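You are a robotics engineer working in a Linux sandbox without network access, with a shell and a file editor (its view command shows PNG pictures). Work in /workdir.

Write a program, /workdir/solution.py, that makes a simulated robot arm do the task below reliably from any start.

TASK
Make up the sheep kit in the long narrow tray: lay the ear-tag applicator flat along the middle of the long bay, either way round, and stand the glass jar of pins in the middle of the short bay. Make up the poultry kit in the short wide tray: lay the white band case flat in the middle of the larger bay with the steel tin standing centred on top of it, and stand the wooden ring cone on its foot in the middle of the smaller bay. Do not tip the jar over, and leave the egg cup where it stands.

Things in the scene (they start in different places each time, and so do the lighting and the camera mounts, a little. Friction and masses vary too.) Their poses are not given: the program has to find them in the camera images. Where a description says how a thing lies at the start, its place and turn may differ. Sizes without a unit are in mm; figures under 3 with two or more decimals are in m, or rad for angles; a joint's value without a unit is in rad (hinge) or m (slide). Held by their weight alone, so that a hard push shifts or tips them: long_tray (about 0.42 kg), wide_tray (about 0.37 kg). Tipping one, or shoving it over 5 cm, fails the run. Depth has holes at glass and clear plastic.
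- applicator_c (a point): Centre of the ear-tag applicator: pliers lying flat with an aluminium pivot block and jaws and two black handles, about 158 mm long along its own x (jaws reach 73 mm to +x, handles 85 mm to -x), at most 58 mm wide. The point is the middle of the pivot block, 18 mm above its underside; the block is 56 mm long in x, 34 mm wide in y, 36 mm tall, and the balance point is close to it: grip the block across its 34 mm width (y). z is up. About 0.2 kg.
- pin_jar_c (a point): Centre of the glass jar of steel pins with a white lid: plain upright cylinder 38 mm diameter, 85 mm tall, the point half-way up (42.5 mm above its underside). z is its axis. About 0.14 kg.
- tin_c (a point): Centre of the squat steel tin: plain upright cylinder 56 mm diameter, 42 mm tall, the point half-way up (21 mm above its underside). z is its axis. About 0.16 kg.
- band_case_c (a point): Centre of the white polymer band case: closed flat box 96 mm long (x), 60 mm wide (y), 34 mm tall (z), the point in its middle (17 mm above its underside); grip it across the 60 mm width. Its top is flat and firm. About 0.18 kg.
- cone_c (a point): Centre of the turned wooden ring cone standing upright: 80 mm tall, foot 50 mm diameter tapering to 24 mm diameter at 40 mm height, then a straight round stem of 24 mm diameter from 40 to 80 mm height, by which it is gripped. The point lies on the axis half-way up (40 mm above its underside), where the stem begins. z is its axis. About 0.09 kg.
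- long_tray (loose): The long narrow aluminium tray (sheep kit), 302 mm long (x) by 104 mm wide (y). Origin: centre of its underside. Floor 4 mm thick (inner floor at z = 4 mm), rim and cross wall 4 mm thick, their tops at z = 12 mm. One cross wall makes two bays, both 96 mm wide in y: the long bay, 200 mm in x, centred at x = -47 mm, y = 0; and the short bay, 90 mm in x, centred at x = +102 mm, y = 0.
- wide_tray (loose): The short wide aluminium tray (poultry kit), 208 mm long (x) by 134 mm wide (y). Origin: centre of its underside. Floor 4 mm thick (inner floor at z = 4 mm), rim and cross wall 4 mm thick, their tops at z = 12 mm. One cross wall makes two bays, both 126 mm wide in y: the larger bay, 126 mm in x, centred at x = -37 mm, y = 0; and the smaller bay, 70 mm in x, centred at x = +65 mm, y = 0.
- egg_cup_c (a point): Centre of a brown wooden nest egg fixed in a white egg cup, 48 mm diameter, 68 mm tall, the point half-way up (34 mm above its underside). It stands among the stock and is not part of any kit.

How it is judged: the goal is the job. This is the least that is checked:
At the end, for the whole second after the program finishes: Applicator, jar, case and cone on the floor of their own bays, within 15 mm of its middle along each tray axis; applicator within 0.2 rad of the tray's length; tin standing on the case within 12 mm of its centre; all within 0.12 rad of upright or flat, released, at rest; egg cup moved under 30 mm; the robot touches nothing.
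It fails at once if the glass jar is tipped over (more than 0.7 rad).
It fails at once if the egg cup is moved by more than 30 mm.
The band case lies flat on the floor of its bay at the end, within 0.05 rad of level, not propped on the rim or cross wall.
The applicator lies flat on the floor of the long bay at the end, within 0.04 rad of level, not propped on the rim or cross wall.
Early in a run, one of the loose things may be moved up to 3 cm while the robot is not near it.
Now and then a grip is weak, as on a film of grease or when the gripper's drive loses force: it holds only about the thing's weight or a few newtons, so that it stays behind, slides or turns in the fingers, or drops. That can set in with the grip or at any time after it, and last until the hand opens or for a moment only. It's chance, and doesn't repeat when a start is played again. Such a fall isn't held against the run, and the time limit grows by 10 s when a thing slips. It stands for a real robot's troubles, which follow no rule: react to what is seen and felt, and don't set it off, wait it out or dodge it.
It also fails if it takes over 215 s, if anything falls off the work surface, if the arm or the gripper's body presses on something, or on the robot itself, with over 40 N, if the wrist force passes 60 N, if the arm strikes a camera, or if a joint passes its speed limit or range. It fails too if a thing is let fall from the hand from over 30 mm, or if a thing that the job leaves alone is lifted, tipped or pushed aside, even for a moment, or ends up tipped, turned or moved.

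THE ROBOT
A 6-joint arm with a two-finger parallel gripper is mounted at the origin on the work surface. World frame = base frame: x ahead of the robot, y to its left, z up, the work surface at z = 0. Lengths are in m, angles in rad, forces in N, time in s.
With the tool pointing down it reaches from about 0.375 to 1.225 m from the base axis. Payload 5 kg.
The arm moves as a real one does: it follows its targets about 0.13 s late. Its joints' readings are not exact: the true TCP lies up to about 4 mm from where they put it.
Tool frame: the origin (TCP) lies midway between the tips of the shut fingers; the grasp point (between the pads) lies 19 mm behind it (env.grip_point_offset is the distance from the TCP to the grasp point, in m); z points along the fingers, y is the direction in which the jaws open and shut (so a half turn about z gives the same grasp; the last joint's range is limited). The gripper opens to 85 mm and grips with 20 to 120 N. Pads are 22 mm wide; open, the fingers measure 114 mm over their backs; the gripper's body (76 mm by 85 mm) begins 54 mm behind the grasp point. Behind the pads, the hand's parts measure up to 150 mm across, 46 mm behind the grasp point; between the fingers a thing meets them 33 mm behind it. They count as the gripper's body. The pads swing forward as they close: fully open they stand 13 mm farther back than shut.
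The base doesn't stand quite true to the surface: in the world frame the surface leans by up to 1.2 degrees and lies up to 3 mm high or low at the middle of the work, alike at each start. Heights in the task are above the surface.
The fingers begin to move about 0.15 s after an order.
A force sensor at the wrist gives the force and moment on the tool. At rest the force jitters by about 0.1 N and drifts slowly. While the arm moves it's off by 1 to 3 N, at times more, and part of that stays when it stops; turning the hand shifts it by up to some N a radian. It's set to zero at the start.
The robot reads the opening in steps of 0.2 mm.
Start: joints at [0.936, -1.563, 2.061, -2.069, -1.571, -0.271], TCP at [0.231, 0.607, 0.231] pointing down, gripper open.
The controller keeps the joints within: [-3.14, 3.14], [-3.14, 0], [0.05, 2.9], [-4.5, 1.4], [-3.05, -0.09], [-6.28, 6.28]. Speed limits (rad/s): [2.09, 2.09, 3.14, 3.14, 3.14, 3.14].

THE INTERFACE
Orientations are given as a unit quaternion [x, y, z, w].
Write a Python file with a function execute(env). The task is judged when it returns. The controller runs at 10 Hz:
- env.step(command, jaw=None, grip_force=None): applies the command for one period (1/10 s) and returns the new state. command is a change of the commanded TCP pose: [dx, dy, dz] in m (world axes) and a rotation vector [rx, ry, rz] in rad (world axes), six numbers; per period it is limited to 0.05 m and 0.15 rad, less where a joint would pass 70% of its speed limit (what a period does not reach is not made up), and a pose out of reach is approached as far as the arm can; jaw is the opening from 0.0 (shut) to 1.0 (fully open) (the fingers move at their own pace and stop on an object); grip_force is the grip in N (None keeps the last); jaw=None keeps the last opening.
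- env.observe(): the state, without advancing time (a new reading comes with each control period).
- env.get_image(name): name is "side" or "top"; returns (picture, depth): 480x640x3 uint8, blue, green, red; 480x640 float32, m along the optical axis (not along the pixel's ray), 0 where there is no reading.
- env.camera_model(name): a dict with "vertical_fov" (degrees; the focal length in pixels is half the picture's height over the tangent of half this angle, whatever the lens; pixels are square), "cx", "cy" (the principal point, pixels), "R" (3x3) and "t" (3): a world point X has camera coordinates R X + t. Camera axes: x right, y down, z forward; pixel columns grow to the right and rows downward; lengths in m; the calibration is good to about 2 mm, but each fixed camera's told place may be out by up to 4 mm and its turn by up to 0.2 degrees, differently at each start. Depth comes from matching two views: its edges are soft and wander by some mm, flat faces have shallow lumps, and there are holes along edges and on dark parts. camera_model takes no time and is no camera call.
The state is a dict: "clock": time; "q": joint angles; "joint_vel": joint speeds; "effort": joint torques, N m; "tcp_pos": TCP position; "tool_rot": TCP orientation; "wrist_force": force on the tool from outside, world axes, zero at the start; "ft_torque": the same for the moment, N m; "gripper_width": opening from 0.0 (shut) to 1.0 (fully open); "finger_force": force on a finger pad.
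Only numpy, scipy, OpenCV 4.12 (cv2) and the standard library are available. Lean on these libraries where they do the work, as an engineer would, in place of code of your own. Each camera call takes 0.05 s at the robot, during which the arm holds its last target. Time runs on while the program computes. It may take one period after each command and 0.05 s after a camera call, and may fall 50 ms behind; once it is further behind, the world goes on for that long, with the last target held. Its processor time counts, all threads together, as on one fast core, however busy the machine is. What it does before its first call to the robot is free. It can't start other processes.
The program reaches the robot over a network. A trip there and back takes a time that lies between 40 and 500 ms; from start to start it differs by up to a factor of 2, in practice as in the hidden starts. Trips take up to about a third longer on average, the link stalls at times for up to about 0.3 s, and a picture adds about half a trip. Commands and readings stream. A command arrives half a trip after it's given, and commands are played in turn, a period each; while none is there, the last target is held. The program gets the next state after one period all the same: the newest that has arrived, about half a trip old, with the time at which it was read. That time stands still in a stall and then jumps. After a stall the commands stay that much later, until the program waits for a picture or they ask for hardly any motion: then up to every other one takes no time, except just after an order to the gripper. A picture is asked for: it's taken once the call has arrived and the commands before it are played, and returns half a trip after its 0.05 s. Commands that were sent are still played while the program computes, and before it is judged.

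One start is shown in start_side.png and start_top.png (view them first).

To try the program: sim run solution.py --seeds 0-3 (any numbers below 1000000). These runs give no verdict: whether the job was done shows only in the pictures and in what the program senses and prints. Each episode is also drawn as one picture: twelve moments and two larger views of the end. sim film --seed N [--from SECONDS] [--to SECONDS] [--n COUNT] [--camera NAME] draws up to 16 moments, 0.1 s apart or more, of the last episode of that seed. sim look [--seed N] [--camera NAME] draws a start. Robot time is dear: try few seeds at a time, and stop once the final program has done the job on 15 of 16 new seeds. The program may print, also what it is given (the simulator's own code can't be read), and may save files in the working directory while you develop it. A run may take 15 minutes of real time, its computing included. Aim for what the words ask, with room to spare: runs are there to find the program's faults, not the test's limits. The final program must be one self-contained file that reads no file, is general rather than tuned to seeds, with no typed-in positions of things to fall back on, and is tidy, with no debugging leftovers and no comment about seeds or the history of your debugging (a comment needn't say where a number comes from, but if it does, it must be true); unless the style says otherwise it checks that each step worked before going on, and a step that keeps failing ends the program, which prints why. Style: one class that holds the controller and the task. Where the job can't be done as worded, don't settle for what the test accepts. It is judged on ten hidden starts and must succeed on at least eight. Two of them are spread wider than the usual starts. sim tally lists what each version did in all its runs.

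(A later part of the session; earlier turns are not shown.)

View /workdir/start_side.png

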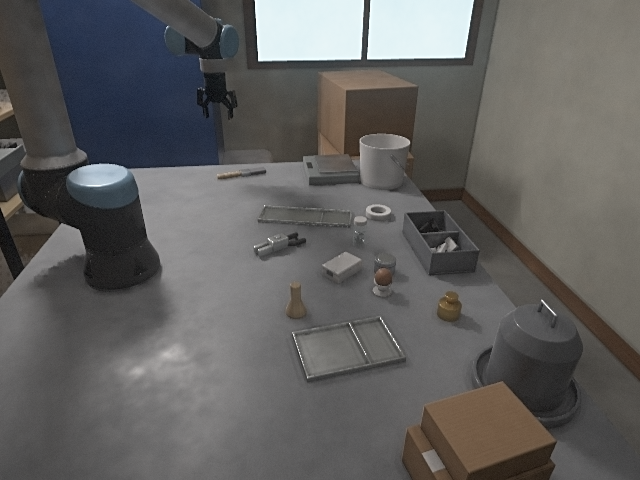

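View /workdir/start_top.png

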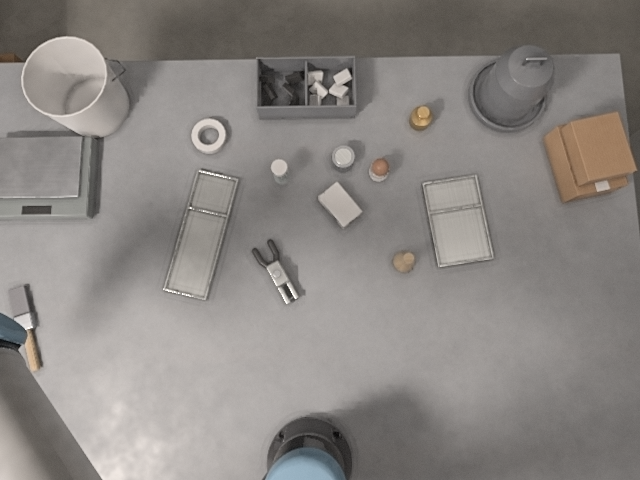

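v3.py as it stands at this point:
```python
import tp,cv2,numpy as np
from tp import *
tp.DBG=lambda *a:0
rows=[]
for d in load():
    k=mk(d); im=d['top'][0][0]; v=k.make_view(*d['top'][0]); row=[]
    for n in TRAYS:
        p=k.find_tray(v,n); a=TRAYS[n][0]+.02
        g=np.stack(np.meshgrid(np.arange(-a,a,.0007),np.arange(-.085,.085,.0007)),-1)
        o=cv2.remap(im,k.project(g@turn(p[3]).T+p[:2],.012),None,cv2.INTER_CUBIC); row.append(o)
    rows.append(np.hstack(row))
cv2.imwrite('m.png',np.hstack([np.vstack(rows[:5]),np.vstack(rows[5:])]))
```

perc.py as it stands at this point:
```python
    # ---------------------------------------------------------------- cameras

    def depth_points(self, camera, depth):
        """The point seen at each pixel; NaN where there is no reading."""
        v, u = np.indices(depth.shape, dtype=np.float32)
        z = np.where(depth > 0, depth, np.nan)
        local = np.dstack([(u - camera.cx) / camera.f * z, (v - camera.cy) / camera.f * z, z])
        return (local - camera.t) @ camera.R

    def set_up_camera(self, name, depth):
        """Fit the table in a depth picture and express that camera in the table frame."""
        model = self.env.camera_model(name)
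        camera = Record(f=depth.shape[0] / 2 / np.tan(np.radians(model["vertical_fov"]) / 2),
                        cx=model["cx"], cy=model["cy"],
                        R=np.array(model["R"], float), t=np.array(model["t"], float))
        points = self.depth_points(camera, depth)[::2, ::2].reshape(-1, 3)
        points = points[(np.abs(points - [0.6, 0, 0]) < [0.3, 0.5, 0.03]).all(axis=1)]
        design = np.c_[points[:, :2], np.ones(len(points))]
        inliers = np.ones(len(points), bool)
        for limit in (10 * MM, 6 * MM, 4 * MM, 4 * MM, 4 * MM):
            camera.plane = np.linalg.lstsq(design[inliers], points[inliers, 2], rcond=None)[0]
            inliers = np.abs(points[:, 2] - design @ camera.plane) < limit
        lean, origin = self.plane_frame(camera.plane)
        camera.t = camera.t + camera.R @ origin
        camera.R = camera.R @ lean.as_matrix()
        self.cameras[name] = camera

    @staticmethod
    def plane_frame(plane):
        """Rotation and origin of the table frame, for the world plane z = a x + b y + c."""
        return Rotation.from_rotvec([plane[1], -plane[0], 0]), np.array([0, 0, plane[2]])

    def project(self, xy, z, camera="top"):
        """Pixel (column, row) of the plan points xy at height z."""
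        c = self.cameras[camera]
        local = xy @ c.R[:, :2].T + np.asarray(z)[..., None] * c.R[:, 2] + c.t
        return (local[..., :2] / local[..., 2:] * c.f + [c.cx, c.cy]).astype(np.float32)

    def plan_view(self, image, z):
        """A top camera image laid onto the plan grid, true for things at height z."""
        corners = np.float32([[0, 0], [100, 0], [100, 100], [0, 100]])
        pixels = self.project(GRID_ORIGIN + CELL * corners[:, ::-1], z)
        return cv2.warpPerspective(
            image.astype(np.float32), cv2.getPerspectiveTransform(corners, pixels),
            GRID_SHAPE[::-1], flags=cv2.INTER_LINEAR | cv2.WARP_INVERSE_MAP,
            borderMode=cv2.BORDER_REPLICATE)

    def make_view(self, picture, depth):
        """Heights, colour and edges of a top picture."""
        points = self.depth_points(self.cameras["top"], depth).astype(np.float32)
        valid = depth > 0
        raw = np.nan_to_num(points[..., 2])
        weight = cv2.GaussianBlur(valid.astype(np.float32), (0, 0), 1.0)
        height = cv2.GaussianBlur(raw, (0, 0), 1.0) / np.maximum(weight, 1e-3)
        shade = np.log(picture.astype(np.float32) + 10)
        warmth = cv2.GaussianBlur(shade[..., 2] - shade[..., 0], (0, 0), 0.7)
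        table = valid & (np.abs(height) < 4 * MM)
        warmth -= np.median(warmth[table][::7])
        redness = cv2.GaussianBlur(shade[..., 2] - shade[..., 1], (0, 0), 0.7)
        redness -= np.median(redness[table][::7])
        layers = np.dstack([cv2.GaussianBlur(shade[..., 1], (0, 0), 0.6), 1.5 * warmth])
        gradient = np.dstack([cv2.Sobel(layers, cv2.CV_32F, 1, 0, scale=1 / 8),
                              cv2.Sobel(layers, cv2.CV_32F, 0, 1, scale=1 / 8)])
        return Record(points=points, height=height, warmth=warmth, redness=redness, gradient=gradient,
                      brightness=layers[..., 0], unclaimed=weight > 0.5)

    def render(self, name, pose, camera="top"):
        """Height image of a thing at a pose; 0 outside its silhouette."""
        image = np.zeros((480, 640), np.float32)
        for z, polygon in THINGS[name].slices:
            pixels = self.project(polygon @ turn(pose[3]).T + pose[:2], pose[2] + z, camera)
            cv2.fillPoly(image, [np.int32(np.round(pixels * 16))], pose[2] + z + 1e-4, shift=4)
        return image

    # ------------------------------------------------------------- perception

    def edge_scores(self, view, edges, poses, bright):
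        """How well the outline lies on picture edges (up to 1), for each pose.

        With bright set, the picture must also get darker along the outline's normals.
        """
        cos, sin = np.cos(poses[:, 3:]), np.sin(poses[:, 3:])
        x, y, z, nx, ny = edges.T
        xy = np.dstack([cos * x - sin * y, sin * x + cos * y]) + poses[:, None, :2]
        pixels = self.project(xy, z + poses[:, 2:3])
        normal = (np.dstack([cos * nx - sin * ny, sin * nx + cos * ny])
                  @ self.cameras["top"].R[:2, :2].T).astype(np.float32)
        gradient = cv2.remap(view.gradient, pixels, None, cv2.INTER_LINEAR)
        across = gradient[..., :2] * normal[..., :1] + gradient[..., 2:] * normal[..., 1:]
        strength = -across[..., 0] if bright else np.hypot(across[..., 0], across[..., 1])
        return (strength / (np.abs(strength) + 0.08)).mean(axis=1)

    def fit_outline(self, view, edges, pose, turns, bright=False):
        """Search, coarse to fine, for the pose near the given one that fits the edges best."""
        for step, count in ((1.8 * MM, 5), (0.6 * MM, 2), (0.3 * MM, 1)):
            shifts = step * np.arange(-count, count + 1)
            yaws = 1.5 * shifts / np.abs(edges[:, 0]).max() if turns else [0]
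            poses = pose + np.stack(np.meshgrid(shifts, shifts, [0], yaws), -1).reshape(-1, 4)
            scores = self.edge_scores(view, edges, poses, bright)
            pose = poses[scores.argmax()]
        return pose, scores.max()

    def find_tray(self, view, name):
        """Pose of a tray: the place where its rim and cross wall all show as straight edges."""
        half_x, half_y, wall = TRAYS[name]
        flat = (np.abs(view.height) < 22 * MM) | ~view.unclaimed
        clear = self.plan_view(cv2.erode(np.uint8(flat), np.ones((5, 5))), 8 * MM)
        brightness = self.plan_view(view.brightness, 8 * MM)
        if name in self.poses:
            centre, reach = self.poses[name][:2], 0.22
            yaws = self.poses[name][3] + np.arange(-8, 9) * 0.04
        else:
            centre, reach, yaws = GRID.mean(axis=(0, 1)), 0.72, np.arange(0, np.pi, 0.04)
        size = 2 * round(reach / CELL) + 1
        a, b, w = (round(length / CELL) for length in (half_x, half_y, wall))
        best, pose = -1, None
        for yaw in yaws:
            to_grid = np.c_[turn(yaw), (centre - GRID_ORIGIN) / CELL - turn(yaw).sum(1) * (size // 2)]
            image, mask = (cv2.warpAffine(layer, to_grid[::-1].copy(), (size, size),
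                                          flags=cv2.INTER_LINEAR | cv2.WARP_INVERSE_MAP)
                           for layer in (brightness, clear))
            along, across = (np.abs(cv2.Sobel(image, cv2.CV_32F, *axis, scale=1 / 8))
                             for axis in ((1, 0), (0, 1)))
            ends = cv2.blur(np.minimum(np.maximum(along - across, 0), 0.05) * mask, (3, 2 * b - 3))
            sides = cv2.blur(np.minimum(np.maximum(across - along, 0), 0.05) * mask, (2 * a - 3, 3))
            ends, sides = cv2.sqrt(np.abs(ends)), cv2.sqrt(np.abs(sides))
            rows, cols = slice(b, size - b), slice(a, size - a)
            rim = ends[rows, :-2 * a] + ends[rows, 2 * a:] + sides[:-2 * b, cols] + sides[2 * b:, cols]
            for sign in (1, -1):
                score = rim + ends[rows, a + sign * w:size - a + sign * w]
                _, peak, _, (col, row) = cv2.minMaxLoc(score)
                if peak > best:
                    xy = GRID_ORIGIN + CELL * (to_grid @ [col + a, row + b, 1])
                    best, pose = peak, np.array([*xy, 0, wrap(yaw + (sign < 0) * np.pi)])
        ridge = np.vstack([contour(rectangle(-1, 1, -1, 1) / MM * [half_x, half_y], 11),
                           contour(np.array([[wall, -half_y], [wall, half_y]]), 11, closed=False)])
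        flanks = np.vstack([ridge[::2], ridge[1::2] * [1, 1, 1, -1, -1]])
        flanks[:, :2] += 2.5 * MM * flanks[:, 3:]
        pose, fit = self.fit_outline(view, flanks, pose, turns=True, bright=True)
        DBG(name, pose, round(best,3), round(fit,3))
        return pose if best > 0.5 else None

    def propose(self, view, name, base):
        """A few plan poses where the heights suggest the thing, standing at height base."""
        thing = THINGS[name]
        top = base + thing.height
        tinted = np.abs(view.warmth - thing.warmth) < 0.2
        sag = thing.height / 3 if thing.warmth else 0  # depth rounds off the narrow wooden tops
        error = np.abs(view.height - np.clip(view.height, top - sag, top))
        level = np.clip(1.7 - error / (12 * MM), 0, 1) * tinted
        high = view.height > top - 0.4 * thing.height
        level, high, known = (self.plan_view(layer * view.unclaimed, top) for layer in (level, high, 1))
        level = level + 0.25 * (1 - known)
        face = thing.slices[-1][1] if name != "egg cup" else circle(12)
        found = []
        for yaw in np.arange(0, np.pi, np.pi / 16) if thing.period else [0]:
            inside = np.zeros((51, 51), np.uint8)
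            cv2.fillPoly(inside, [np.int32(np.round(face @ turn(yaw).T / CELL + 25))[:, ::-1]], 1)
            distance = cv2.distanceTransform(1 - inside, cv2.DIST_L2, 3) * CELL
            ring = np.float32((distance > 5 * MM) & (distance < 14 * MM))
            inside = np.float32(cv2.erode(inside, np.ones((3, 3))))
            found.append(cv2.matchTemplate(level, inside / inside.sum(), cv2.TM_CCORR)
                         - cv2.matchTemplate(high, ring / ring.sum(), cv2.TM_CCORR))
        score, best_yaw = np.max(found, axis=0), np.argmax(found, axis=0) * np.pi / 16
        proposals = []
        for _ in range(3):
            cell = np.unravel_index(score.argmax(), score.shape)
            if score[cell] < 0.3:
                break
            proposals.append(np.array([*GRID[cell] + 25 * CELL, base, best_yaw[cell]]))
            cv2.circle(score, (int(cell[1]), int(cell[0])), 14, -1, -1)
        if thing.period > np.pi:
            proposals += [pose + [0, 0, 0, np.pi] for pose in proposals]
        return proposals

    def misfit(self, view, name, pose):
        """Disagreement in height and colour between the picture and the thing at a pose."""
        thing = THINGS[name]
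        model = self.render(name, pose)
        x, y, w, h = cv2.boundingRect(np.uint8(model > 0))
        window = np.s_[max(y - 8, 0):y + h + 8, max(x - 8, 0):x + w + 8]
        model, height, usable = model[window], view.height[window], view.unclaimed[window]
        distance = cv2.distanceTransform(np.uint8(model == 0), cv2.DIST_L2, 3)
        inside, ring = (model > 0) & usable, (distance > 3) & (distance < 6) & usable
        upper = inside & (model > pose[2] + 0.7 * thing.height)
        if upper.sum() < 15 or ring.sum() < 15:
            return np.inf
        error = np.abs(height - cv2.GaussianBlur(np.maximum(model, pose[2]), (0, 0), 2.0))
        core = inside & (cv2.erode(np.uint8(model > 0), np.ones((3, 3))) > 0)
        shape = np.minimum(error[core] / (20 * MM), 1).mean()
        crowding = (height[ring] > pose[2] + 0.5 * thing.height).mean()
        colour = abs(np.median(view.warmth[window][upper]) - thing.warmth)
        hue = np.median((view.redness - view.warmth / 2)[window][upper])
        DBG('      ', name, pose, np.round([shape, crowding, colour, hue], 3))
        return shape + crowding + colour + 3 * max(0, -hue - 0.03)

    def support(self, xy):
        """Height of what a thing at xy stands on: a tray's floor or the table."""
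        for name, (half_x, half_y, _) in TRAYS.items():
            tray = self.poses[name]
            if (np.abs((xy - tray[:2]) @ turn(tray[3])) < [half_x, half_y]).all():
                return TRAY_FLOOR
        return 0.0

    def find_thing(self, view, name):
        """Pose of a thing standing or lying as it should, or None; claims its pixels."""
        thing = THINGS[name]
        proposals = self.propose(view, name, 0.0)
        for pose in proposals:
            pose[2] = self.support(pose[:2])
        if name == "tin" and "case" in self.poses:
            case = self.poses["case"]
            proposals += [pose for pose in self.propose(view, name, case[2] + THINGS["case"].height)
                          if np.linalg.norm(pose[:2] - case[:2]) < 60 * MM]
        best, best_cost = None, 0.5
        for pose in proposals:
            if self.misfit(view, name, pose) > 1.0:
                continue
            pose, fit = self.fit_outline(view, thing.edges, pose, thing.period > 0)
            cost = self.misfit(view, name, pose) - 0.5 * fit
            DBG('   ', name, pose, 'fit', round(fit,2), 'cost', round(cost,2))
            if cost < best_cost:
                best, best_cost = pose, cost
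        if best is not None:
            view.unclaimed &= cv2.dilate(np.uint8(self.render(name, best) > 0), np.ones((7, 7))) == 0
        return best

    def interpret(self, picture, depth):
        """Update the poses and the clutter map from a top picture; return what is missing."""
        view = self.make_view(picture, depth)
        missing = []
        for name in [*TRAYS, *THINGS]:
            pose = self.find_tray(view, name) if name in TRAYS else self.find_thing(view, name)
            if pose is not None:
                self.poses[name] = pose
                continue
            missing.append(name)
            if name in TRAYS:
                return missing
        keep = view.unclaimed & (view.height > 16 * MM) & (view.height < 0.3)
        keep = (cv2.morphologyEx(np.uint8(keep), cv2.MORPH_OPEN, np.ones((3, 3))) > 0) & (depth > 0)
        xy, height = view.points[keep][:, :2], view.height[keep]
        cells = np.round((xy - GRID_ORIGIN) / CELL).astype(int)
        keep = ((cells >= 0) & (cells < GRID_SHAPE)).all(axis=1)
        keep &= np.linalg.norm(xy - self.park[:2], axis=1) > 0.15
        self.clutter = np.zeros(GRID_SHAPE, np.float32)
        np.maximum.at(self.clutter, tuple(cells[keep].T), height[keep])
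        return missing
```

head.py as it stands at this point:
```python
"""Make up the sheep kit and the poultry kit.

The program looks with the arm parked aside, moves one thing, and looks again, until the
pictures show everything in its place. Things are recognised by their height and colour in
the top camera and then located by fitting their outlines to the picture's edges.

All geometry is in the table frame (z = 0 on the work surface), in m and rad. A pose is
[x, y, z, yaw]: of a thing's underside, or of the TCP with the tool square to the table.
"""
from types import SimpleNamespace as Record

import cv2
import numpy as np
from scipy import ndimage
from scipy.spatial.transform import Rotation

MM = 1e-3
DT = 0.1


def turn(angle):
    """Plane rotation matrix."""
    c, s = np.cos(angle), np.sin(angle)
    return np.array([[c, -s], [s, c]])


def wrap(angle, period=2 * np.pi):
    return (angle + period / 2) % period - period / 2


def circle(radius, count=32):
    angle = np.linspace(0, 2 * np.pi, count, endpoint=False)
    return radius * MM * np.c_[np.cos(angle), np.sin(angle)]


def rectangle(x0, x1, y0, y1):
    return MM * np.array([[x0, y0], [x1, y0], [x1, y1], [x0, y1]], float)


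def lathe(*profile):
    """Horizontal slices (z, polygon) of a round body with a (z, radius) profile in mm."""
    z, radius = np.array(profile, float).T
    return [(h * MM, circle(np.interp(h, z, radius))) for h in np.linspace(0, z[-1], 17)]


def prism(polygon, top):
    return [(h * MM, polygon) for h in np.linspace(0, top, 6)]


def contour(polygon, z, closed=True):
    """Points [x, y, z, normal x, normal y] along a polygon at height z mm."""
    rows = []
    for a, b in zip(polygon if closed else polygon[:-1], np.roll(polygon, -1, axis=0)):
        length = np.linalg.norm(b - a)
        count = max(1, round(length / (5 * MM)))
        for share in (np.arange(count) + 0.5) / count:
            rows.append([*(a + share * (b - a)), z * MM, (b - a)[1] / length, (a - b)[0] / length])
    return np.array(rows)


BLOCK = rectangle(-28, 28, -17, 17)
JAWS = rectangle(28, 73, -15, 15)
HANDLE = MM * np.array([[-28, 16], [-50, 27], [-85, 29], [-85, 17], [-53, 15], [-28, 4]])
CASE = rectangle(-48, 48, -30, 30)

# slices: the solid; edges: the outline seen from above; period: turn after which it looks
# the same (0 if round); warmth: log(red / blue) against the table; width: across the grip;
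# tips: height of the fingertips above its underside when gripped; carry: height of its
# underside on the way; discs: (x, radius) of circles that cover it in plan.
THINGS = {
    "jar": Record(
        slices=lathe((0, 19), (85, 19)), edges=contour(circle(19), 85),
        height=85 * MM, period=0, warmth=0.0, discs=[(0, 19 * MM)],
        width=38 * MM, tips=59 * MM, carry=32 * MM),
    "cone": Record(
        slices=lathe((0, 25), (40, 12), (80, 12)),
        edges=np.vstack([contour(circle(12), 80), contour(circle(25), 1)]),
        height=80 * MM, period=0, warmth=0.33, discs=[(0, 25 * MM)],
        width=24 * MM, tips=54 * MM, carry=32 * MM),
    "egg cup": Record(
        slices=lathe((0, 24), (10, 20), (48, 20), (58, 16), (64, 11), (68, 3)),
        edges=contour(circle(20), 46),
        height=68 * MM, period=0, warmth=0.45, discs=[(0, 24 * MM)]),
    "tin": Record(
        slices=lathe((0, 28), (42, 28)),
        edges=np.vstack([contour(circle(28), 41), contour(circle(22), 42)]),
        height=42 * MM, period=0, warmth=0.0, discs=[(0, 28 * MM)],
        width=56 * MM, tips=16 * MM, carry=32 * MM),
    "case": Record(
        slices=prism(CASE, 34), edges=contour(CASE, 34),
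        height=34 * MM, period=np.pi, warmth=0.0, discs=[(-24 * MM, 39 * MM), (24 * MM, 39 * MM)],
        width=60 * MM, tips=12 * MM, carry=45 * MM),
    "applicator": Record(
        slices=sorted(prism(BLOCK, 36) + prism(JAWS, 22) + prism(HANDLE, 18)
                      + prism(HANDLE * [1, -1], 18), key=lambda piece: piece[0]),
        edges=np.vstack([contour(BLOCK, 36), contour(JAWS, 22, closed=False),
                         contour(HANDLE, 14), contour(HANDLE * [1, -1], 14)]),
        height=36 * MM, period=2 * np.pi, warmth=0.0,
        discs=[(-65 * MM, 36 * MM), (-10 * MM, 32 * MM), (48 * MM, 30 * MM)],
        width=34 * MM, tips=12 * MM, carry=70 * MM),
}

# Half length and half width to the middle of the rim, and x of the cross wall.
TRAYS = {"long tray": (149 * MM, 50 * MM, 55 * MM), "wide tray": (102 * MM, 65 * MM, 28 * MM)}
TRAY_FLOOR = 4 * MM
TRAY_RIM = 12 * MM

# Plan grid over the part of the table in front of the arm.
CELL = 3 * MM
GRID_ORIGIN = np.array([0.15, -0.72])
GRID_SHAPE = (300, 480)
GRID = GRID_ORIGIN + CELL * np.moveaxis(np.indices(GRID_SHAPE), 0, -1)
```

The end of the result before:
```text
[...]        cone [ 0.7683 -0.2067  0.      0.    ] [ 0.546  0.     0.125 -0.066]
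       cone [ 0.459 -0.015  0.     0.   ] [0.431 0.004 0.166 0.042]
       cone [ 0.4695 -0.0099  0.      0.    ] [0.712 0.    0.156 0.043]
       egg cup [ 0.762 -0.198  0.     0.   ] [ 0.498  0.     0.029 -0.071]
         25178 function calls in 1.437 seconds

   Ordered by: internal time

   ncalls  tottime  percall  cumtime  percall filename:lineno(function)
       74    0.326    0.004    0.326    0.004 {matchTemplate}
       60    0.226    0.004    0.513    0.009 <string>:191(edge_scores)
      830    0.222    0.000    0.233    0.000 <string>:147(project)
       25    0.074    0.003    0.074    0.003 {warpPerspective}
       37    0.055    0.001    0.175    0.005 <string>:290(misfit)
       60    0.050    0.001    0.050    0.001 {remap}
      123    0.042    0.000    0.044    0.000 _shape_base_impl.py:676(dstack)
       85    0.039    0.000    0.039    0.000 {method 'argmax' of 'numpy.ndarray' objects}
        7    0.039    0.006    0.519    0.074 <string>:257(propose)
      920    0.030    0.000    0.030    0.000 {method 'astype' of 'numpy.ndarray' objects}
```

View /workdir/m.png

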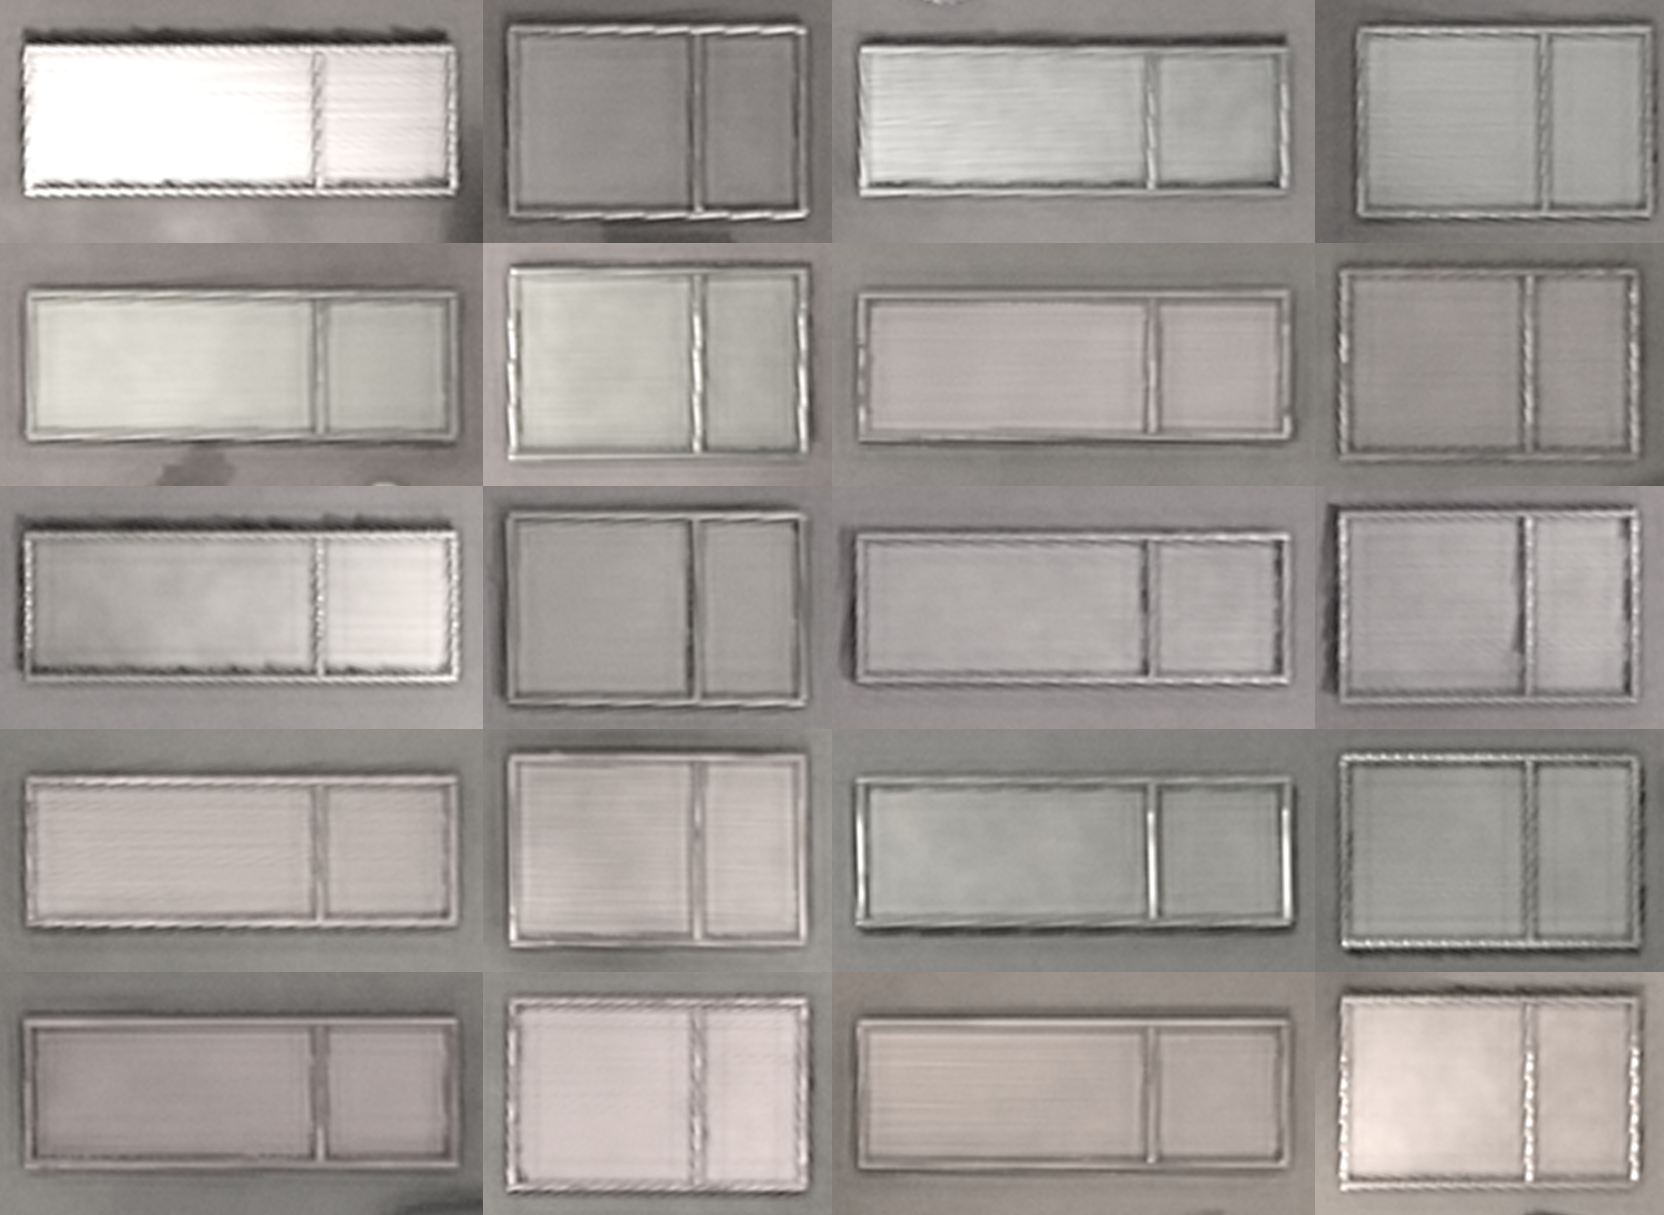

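```bash
cd /workdir; python3 - <<'E'
s=open('perc.py').read()
def R(a,b):
    global s
    assert a in s,a
    s=s.replace(a,b)
i=s.index("    def edge_scores"); j=s.index("    def find_tray")
s=s[:i]+'''    def trace(self, edges, poses):
        """Pixels and pixel-space normals of an outline, for each of the poses."""
        cos, sin = np.cos(poses[:, 3:]), np.sin(poses[:, 3:])
        x, y, z, nx, ny = edges.T
        xy = np.dstack([cos * x - sin * y, sin * x + cos * y]) + poses[:, None, :2]
        normals = np.dstack([cos * nx - sin * ny, sin * nx + cos * ny])
        normals = normals @ self.cameras["top"].R[:2, :2].T
        return self.project(xy, z + poses[:, 2:3]), normals.astype(np.float32)

    @staticmethod
    def edge_strength(view, pixels, normals):
        """Change of brightness or colour across an outline."""
        gradient = cv2.remap(view.gradient, pixels, None, cv2.INTER_LINEAR)
        across = gradient[..., :2] * normals[..., :1] + gradient[..., 2:] * normals[..., 1:]
        return np.hypot(across[..., 0], across[..., 1])

    @staticmethod
    def ridge_strength(view, pixels, normals):
        """How much brighter a line is than both its flanks, as the top of a rim is."""
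        left, middle, right = (cv2.remap(view.brightness, pixels + step * normals, None, cv2.INTER_LINEAR)
                               for step in (-1.7, 0, 1.7))
        return np.maximum(middle - np.maximum(left, right), 0)

    def fit_outline(self, view, edges, pose, turns, measure):
        """Search, coarse to fine, for the best pose near the given one; also its score, 0 to 1."""
        for step, count in ((1.8 * MM, 5), (0.6 * MM, 2), (0.3 * MM, 1)):
            shifts = step * np.arange(-count, count + 1)
            yaws = 1.5 * shifts / np.abs(edges[:, 0]).max() if turns else [0]
            poses = pose + np.stack(np.meshgrid(shifts, shifts, [0], yaws), -1).reshape(-1, 4)
            strength = measure(view, *self.trace(edges, poses))
            scores = (strength / (strength + 0.08)).mean(axis=1)
            pose = poses[scores.argmax()]
        return pose, scores.max()

'''+s[j:]
R('''        flanks = np.vstack([ridge[::2], ridge[1::2] * [1, 1, 1, -1, -1]])
        flanks[:, :2] += 2.5 * MM * flanks[:, 3:]
        pose, fit = self.fit_outline(view, flanks, pose, turns=True, bright=True)
''','''        pose, fit = self.fit_outline(view, ridge, pose, True, self.ridge_strength)
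''')
R("pose, thing.period > 0)","pose, thing.period > 0, self.edge_strength)")
R("brightness=layers[..., 0]","brightness=shade[..., 1].copy()")
R("self.plan_view(view.brightness, 8 * MM)","self.plan_view(cv2.GaussianBlur(view.brightness, (0, 0), 0.6), 8 * MM)")
R("colour = abs(np.median(view.warmth[window][upper]) - thing.warmth)","""coloured = upper if name == "egg cup" else core
        colour = 2 * np.abs(view.warmth[window][coloured] - thing.warmth).mean()""")
R("3 * max(0, -hue - 0.03)","8 * max(0, -hue - 0.04)")
R("best, best_cost = None, 0.5","best, best_cost = None, 0.6")
R("pose) > 1.0","pose) > 1.2")
open('perc.py','w').write(s)
s=open('head.py').read()
i=s.index('    "cone": R'); j=s.index('    "egg cup": R'); k=s.index('    "tin": R')
s=s[:i]+s[j:k]+s[i:j]+s[k:]
s=s.replace("warmth=0.33","warmth=0.36")
open('head.py','w').write(s)
E
export OPENBLAS_NUM_THREADS=1; python3 tp.py | grep -vE "cost 0\.[7-9]|cost 1" ;  python3 v3.py
```

View /workdir/m.png

```text
===== 0
long tray [ 0.603   0.3968  0.     -0.1537] 1.028 0.442
wide tray [ 0.4331 -0.3048  0.      0.0712] 1.005 0.757
    jar [ 0.4563 -0.0672  0.      0.    ] fit 0.71 cost -0.08
    egg cup [ 0.7557 -0.2286  0.      0.    ] fit 0.56 cost 0.6
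    egg cup [ 0.6225 -0.0246  0.      0.    ] fit 0.67 cost 0.33
    cone [ 0.7614 -0.2328  0.      0.    ] fit 0.48 cost 0.66
    cone [0.6555 0.1641 0.     0.    ] fit 0.56 cost 0.18
    tin [ 0.6279 -0.1335  0.      0.    ] fit 0.49 cost -0.1
    tin [ 0.4665 -0.1761  0.      0.    ] fit 0.3 cost 0.58
    tin [0.5727 0.1728 0.     0.    ] fit 0.45 cost 0.43
    case [ 0.4389 -0.1689  0.      0.1307] fit 0.77 cost -0.1
    case [0.5835 0.5589 0.     1.5802] fit 0.51 cost 0.6
    applicator [0.5784 0.1761 0.     1.4168] fit 0.66 cost 0.02
    applicator [0.5787 0.1755 0.     4.5213] fit 0.48 cost 0.24
[] 2.285521984100342
rep 0.9534008502960205 {'long tray': [0.0, -0.0, 0.0], 'wide tray': [0.1, -0.1, 0.0], 'jar': [0.0, 0.0, 0.0], 'egg cup': [-3.0, -0.0, 0.0], 'cone': [0.0, 0.0, 0.0], 'tin': [0.0, 0.0, 0.0], 'case': [0.0, 0.0, 0.0], 'applicator': [0.0, 0.0, 0.0]}
===== 1
long tray [ 0.5156 -0.2445  0.      0.0056] 0.967 0.492
wide tray [0.4089 0.3986 0.     0.0579] 0.985 0.598
    jar [ 0.5967 -0.1341  0.      0.    ] fit 0.63 cost 0.07
    egg cup [ 0.7809 -0.1959  0.      0.    ] fit 0.57 cost 0.54
    egg cup [ 0.4524 -0.1332  0.      0.    ] fit 0.69 cost 0.05
    cone [0.7002 0.0978 0.     0.    ] fit 0.55 cost 0.15
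    cone [ 0.7809 -0.1962  0.      0.    ] fit 0.49 cost 0.6
    tin [0.591 0.018 0.    0.   ] fit 0.5 cost 0.02
    tin [0.498  0.2382 0.     0.    ] fit 0.27 cost 0.66
    tin [ 0.9075 -0.0876  0.      0.    ] fit 0.38 cost 0.65
    case [0.4878 0.213  0.     1.5432] fit 0.71 cost -0.14
    case [ 0.9    -0.0846  0.     -0.0187] fit 0.45 cost 0.66
    applicator [0.5442 0.0954 0.     0.2069] fit 0.59 cost 0.06
    applicator [ 0.9258 -0.0894  0.      2.797 ] fit 0.31 cost 0.56
    applicator [0.5472 0.0939 0.     3.3009] fit 0.47 cost 0.27
[] 2.287330150604248
rep 0.859377384185791 {'long tray': [0.0, -0.0, 0.0], 'wide tray': [-0.1, 0.1, 0.0], 'jar': [-0.0, 0.0, 0.0], 'egg cup': [0.0, 0.0, 0.0], 'cone': [-0.0, -0.3, 0.0], 'tin': [0.0, 0.0, 0.0], 'case': [-0.0, -0.3, -9.4], 'applicator': [0.0, 0.0, 0.0]}
===== 2
long tray [ 0.3949  0.3495  0.     -0.2058] 0.988 0.626
wide tray [ 0.4936 -0.4197  0.      0.0621] 1.013 0.584
    jar [0.642  0.0672 0.     0.    ] fit 0.64 cost 0.01
    egg cup [0.5838 0.144  0.     0.    ] fit 0.69 cost 0.11
    cone [0.5163 0.0129 0.     0.    ] fit 0.59 cost 0.15
    tin [0.4125 0.207  0.     0.    ] fit 0.5 cost 0.08
    tin [ 0.5082 -0.183   0.      0.    ] fit 0.28 cost 0.64
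    tin [ 0.3687 -0.2154  0.      0.    ] fit 0.46 cost 0.48
    case [ 0.5313 -0.1665  0.      0.6635] fit 0.69 cost -0.12
    case [ 0.9078 -0.0924  0.      0.0375] fit 0.52 cost 0.62
    case [0.9243 0.0051 0.     1.5895] fit 0.54 cost 0.61
    applicator [ 0.3738 -0.2154  0.      1.3586] fit 0.64 cost 0.01
    applicator [ 0.9252 -0.1008  0.      3.1041] fit 0.37 cost 0.64
    applicator [ 0.3735 -0.2163  0.      4.5743] fit 0.49 cost 0.27
[] 1.7094500064849854
rep 0.924426794052124 {'long tray': [-0.0, 0.0, 0.0], 'wide tray': [-0.2, 0.2, -0.3], 'jar': [0.0, 0.0, 0.0], 'egg cup': [0.0, 0.0, 0.0], 'cone': [0.0, 0.0, 0.0], 'tin': [0.0, 0.0, 0.0], 'case': [0.0, 0.0, 0.0], 'applicator': [0.0, 0.0, 0.0]}
===== 3
long tray [ 0.5349 -0.456   0.      0.0891] 0.955 0.642
wide tray [0.448  0.2329 0.     0.0091] 0.96 0.523
    jar [ 0.7116 -0.1149  0.      0.    ] fit 0.65 cost 0.09
    egg cup [ 0.7725 -0.2073  0.      0.    ] fit 0.57 cost 0.6
    egg cup [ 0.4668 -0.0111  0.      0.    ] fit 0.74 cost 0.09
    cone [ 0.5799 -0.1947  0.      0.    ] fit 0.59 cost 0.03
    tin [0.4701 0.0807 0.     0.    ] fit 0.55 cost 0.08
    tin [0.6225 0.2304 0.     0.    ] fit 0.3 cost 0.69
    case [0.6546 0.2307 0.     2.7395] fit 0.7 cost -0.15
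    case [0.9252 0.0105 0.     1.5614] fit 0.42 cost 0.61
    applicator [0.5721 0.0048 0.     1.603 ] fit 0.63 cost 0.03
    applicator [0.5724 0.0045 0.     4.734 ] fit 0.47 cost 0.22
[] 1.8371946811676025
rep 0.9040584564208984 {'long tray': [-0.1, -0.0, 0.0], 'wide tray': [-0.0, 0.1, 0.0], 'jar': [0.0, 0.0, 0.0], 'egg cup': [-0.3, -0.3, 0.0], 'cone': [0.0, 0.0, 0.0], 'tin': [0.0, 0.3, 0.0], 'case': [0.0, 0.0, 0.0], 'applicator': [-1.2, 2.4, -21.6]}
===== 4
long tray [0.4568 0.4275 0.     0.0679] 0.96 0.643
wide tray [ 0.4655 -0.2753  0.      0.2091] 0.975 0.489
    jar [0.4776 0.0279 0.     0.    ] fit 0.64 cost -0.1
    egg cup [ 0.7605 -0.228   0.      0.    ] fit 0.63 cost 0.57
    egg cup [ 0.6837 -0.0021  0.      0.    ] fit 0.68 cost 0.13
    cone [ 0.5835 -0.1302  0.      0.    ] fit 0.59 cost 0.05
    cone [ 0.756  -0.2271  0.      0.    ] fit 0.51 cost 0.68
    tin [0.4503 0.147  0.     0.    ] fit 0.53 cost 0.04
    tin [0.6021 0.2514 0.     0.    ] fit 0.45 cost 0.51
    case [ 0.564  -0.0186  0.      1.4588] fit 0.7 cost -0.13
    case [ 0.903  -0.0918  0.     -0.0094] fit 0.54 cost 0.6
    case [0.9207 0.0045 0.     1.5802] fit 0.48 cost 0.57
    applicator [0.6066 0.2568 0.     2.6955] fit 0.49 cost 0.14
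    applicator [ 0.909  -0.0954  0.      2.6377] fit 0.39 cost 0.59
    applicator [0.6075 0.2538 0.     5.8318] fit 0.63 cost -0.06
    applicator [0.8904 0.1098 0.     3.7629] fit 0.32 cost 0.66
[] 2.0639443397521973
rep 0.8707325458526611 {'long tray': [0.1, -0.1, 3.0], 'wide tray': [0.1, 0.1, 0.0], 'jar': [0.0, 0.3, 0.0], 'egg cup': [0.0, 0.0, 0.0], 'cone': [-0.0, 0.0, 0.0], 'tin': [0.0, 0.0, 0.0], 'case': [0.0, 0.0, 0.0], 'applicator': [-0.0, 0.0, 0.0]}
===== 5
long tray [0.5731 0.3121 0.     0.0989] 0.952 0.549
wide tray [ 0.391  -0.2976  0.     -0.1548] 0.978 0.532
    jar [ 0.6783 -0.0918  0.      0.    ] fit 0.68 cost -0.09
    egg cup [ 0.8016 -0.2469  0.      0.    ] fit 0.58 cost 0.59
    egg cup [0.6144 0.1824 0.     0.    ] fit 0.69 cost 0.14
    cone [ 0.5505 -0.2007  0.      0.    ] fit 0.55 cost 0.22
    tin [0.4914 0.1863 0.     0.    ] fit 0.55 cost -0.06
    tin [0.6822 0.1005 0.     0.    ] fit 0.3 cost 0.61
    tin [ 0.4656 -0.0549  0.      0.    ] fit 0.49 cost 0.36
    case [0.6585 0.1047 0.     0.2708] fit 0.75 cost -0.14
    case [ 0.8988 -0.0924  0.      0.    ] fit 0.48 cost 0.62
    case [0.9168 0.0087 0.     1.5708] fit 0.44 cost 0.63
    applicator [ 0.4638 -0.0525  0.      1.2527] fit 0.64 cost -0.07
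    applicator [ 0.4647 -0.0546  0.      4.426 ] fit 0.51 cost 0.21
    applicator [0.9366 0.0873 0.     4.7552] fit 0.34 cost 0.65
    applicator [ 0.9069 -0.0984  0.      3.1734] fit 0.32 cost 0.69
[] 1.9681754112243652
rep 0.8347744941711426 {'long tray': [0.1, 0.0, 2.3], 'wide tray': [-0.3, -0.4, 0.0], 'jar': [0.0, 0.0, 0.0], 'egg cup': [0.0, -0.0, 0.0], 'cone': [0.0, -0.0, 0.0], 'tin': [0.0, 0.0, 0.0], 'case': [0.0, 0.0, 0.5], 'applicator': [0.0, -0.9, 10.6]}
===== 6
long tray [ 0.4337 -0.3492  0.     -0.0397] 0.954 0.533
wide tray [0.5767 0.3986 0.     0.2359] 0.947 0.656
    jar [0.6729 0.0666 0.     0.    ] fit 0.65 cost 0.11
    egg cup [ 0.7452 -0.2196  0.      0.    ] fit 0.53 cost 0.39
    egg cup [0.6978 0.1314 0.     0.    ] fit 0.6 cost 0.32
    cone [ 0.7515 -0.222   0.      0.    ] fit 0.46 cost 0.54
    cone [0.5634 0.1572 0.     0.    ] fit 0.51 cost 0.45
    tin [ 0.6231 -0.1977  0.      0.    ] fit 0.46 cost 0.05
    tin [ 0.4467 -0.1179  0.      0.    ] fit 0.42 cost 0.36
    case [0.5178 0.0375 0.     0.7948] fit 0.69 cost -0.1
    applicator [ 0.4431 -0.1194  0.      2.2768] fit 0.58 cost -0.01
    applicator [ 0.9285 -0.0984  0.      2.8288] fit 0.31 cost 0.56
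    applicator [0.8802 0.1005 0.     3.067 ] fit 0.37 cost 0.55
    applicator [ 0.444  -0.1197  0.      5.4396] fit 0.45 cost 0.17
    applicator [0.882  0.0999 0.     6.2562] fit 0.37 cost 0.58
[] 2.0512290000915527
rep 0.9969077110290527 {'long tray': [-0.1, 0.1, -0.0], 'wide tray': [0.1, -0.0, 0.0], 'jar': [0.3, 0.0, 0.0], 'egg cup': [0.0, 0.0, 0.0], 'cone': [-0.0, -0.0, 0.0], 'tin': [0.0, 0.0, 0.0], 'case': [-0.3, 0.0, 0.0], 'applicator': [-0.0, 0.3, 4.8]}
===== 7
long tray [ 0.4941 -0.3007  0.     -0.1258] 0.986 0.681
wide tray [ 0.4483  0.395   0.     -0.1504] 1.014 0.663
    jar [ 0.5892 -0.1065  0.      0.    ] fit 0.68 cost 0.07
    egg cup [ 0.6156 -0.1755  0.      0.    ] fit 0.67 cost 0.28
    cone [ 0.6453 -0.0579  0.      0.    ] fit 0.58 cost 0.07
    tin [ 0.5019 -0.0423  0.      0.    ] fit 0.53 cost -0.06
    tin [0.5244 0.1686 0.     0.    ] fit 0.47 cost 0.34
    case [0.4107 0.2559 0.     2.59  ] fit 0.71 cost -0.17
    case [ 0.9081 -0.0885  0.      0.0094] fit 0.55 cost 0.69
    case [0.9237 0.0066 0.     1.5802] fit 0.54 cost 0.53
    applicator [0.5265 0.1704 0.     2.3668] fit 0.53 cost 0.14
    applicator [ 0.9105 -0.0975  0.      2.5795] fit 0.38 cost 0.61
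    applicator [0.5307 0.1707 0.     5.5772] fit 0.64 cost -0.05
[] 1.695751428604126
rep 0.6550962924957275 {'long tray': [0.1, 0.2, 0.7], 'wide tray': [0.1, 0.1, 0.0], 'jar': [0.0, 0.0, 0.0], 'egg cup': [0.3, -0.0, 0.0], 'cone': [0.0, 0.0, 0.0], 'tin': [0.0, 0.0, 0.0], 'case': [0.0, 0.0, 0.0], 'applicator': [-0.9, 0.9, -5.3]}
===== 8
long tray [ 0.5646 -0.4163  0.      0.0521] 1.024 0.658
wide tray [ 0.4227  0.2317  0.     -0.2037] 0.978 0.674
    jar [ 0.4623 -0.0066  0.      0.    ] fit 0.68 cost 0.03
    egg cup [0.6531 0.1386 0.     0.    ] fit 0.68 cost -0.05
    cone [0.57   0.1611 0.     0.    ] fit 0.57 cost 0.09
    tin [ 0.6822 -0.0426  0.      0.    ] fit 0.61 cost -0.08
    tin [ 0.9045 -0.096   0.      0.    ] fit 0.61 cost 0.65
    case [ 0.6153 -0.2253  0.      2.5619] fit 0.71 cost -0.06
    case [ 0.9108 -0.0903  0.     -0.0094] fit 0.6 cost 0.55
    case [0.93   0.0042 0.     1.5994] fit 0.47 cost 0.54
    applicator [ 0.4854 -0.1518  0.      1.0082] fit 0.47 cost 0.2
    applicator [ 0.9312 -0.102   0.      0.4403] fit 0.35 cost 0.67
    applicator [ 0.4833 -0.1533  0.      4.1445] fit 0.64 cost -0.06
    applicator [ 0.9105 -0.1017  0.      3.3914] fit 0.38 cost 0.59
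    applicator [0.891  0.0903 0.     4.1344] fit 0.37 cost 0.62
[] 1.716109275817871
rep 0.9152579307556152 {'long tray': [-0.0, 0.0, 0.0], 'wide tray': [-0.2, 0.0, 0.0], 'jar': [0.0, 0.0, 0.0], 'egg cup': [0.0, 0.0, 0.0], 'cone': [0.0, 0.0, 0.0], 'tin': [-0.0, 0.0, 0.0], 'case': [-0.3, 0.0, 0.0], 'applicator': [1.5, 0.9, -10.6]}
===== 9
long tray [ 0.5666 -0.279   0.     -0.0654] 0.939 0.624
wide tray [ 0.535   0.4256  0.     -0.1592] 0.968 0.588
    jar [ 0.5457 -0.0276  0.      0.    ] fit 0.68 cost 0.01
    egg cup [ 0.7905 -0.216   0.      0.    ] fit 0.57 cost 0.65
    egg cup [0.4536 0.0987 0.     0.    ] fit 0.68 cost 0.19
    cone [ 0.7008 -0.0075  0.      0.    ] fit 0.5 cost 0.28
    tin [ 0.6528 -0.1401  0.      0.    ] fit 0.49 cost -0.05
    case [ 0.4395 -0.078   0.      1.9635] fit 0.74 cost -0.27
    case [ 0.9081 -0.0906  0.      0.    ] fit 0.48 cost 0.57
    case [0.933  0.0063 0.     1.5708] fit 0.45 cost 0.58
    applicator [0.5361 0.1908 0.     2.1916] fit 0.5 cost 0.13
    applicator [0.5376 0.192  0.     5.3544] fit 0.61 cost 0.01
    applicator [ 0.9237 -0.0978  0.      3.1632] fit 0.31 cost 0.64
[] 2.202427625656128
rep 0.9923191070556641 {'long tray': [-0.2, -1.9, -21.1], 'wide tray': [-0.0, 0.1, 0.0], 'jar': [0.0, -0.0, 0.0], 'egg cup': [0.0, 0.0, 0.0], 'cone': [-0.3, 0.0, 0.0], 'tin': [0.3, -0.3, 0.0], 'case': [0.0, 0.0, 0.0], 'applicator': [-0.0, 0.3, 0.0]}
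```

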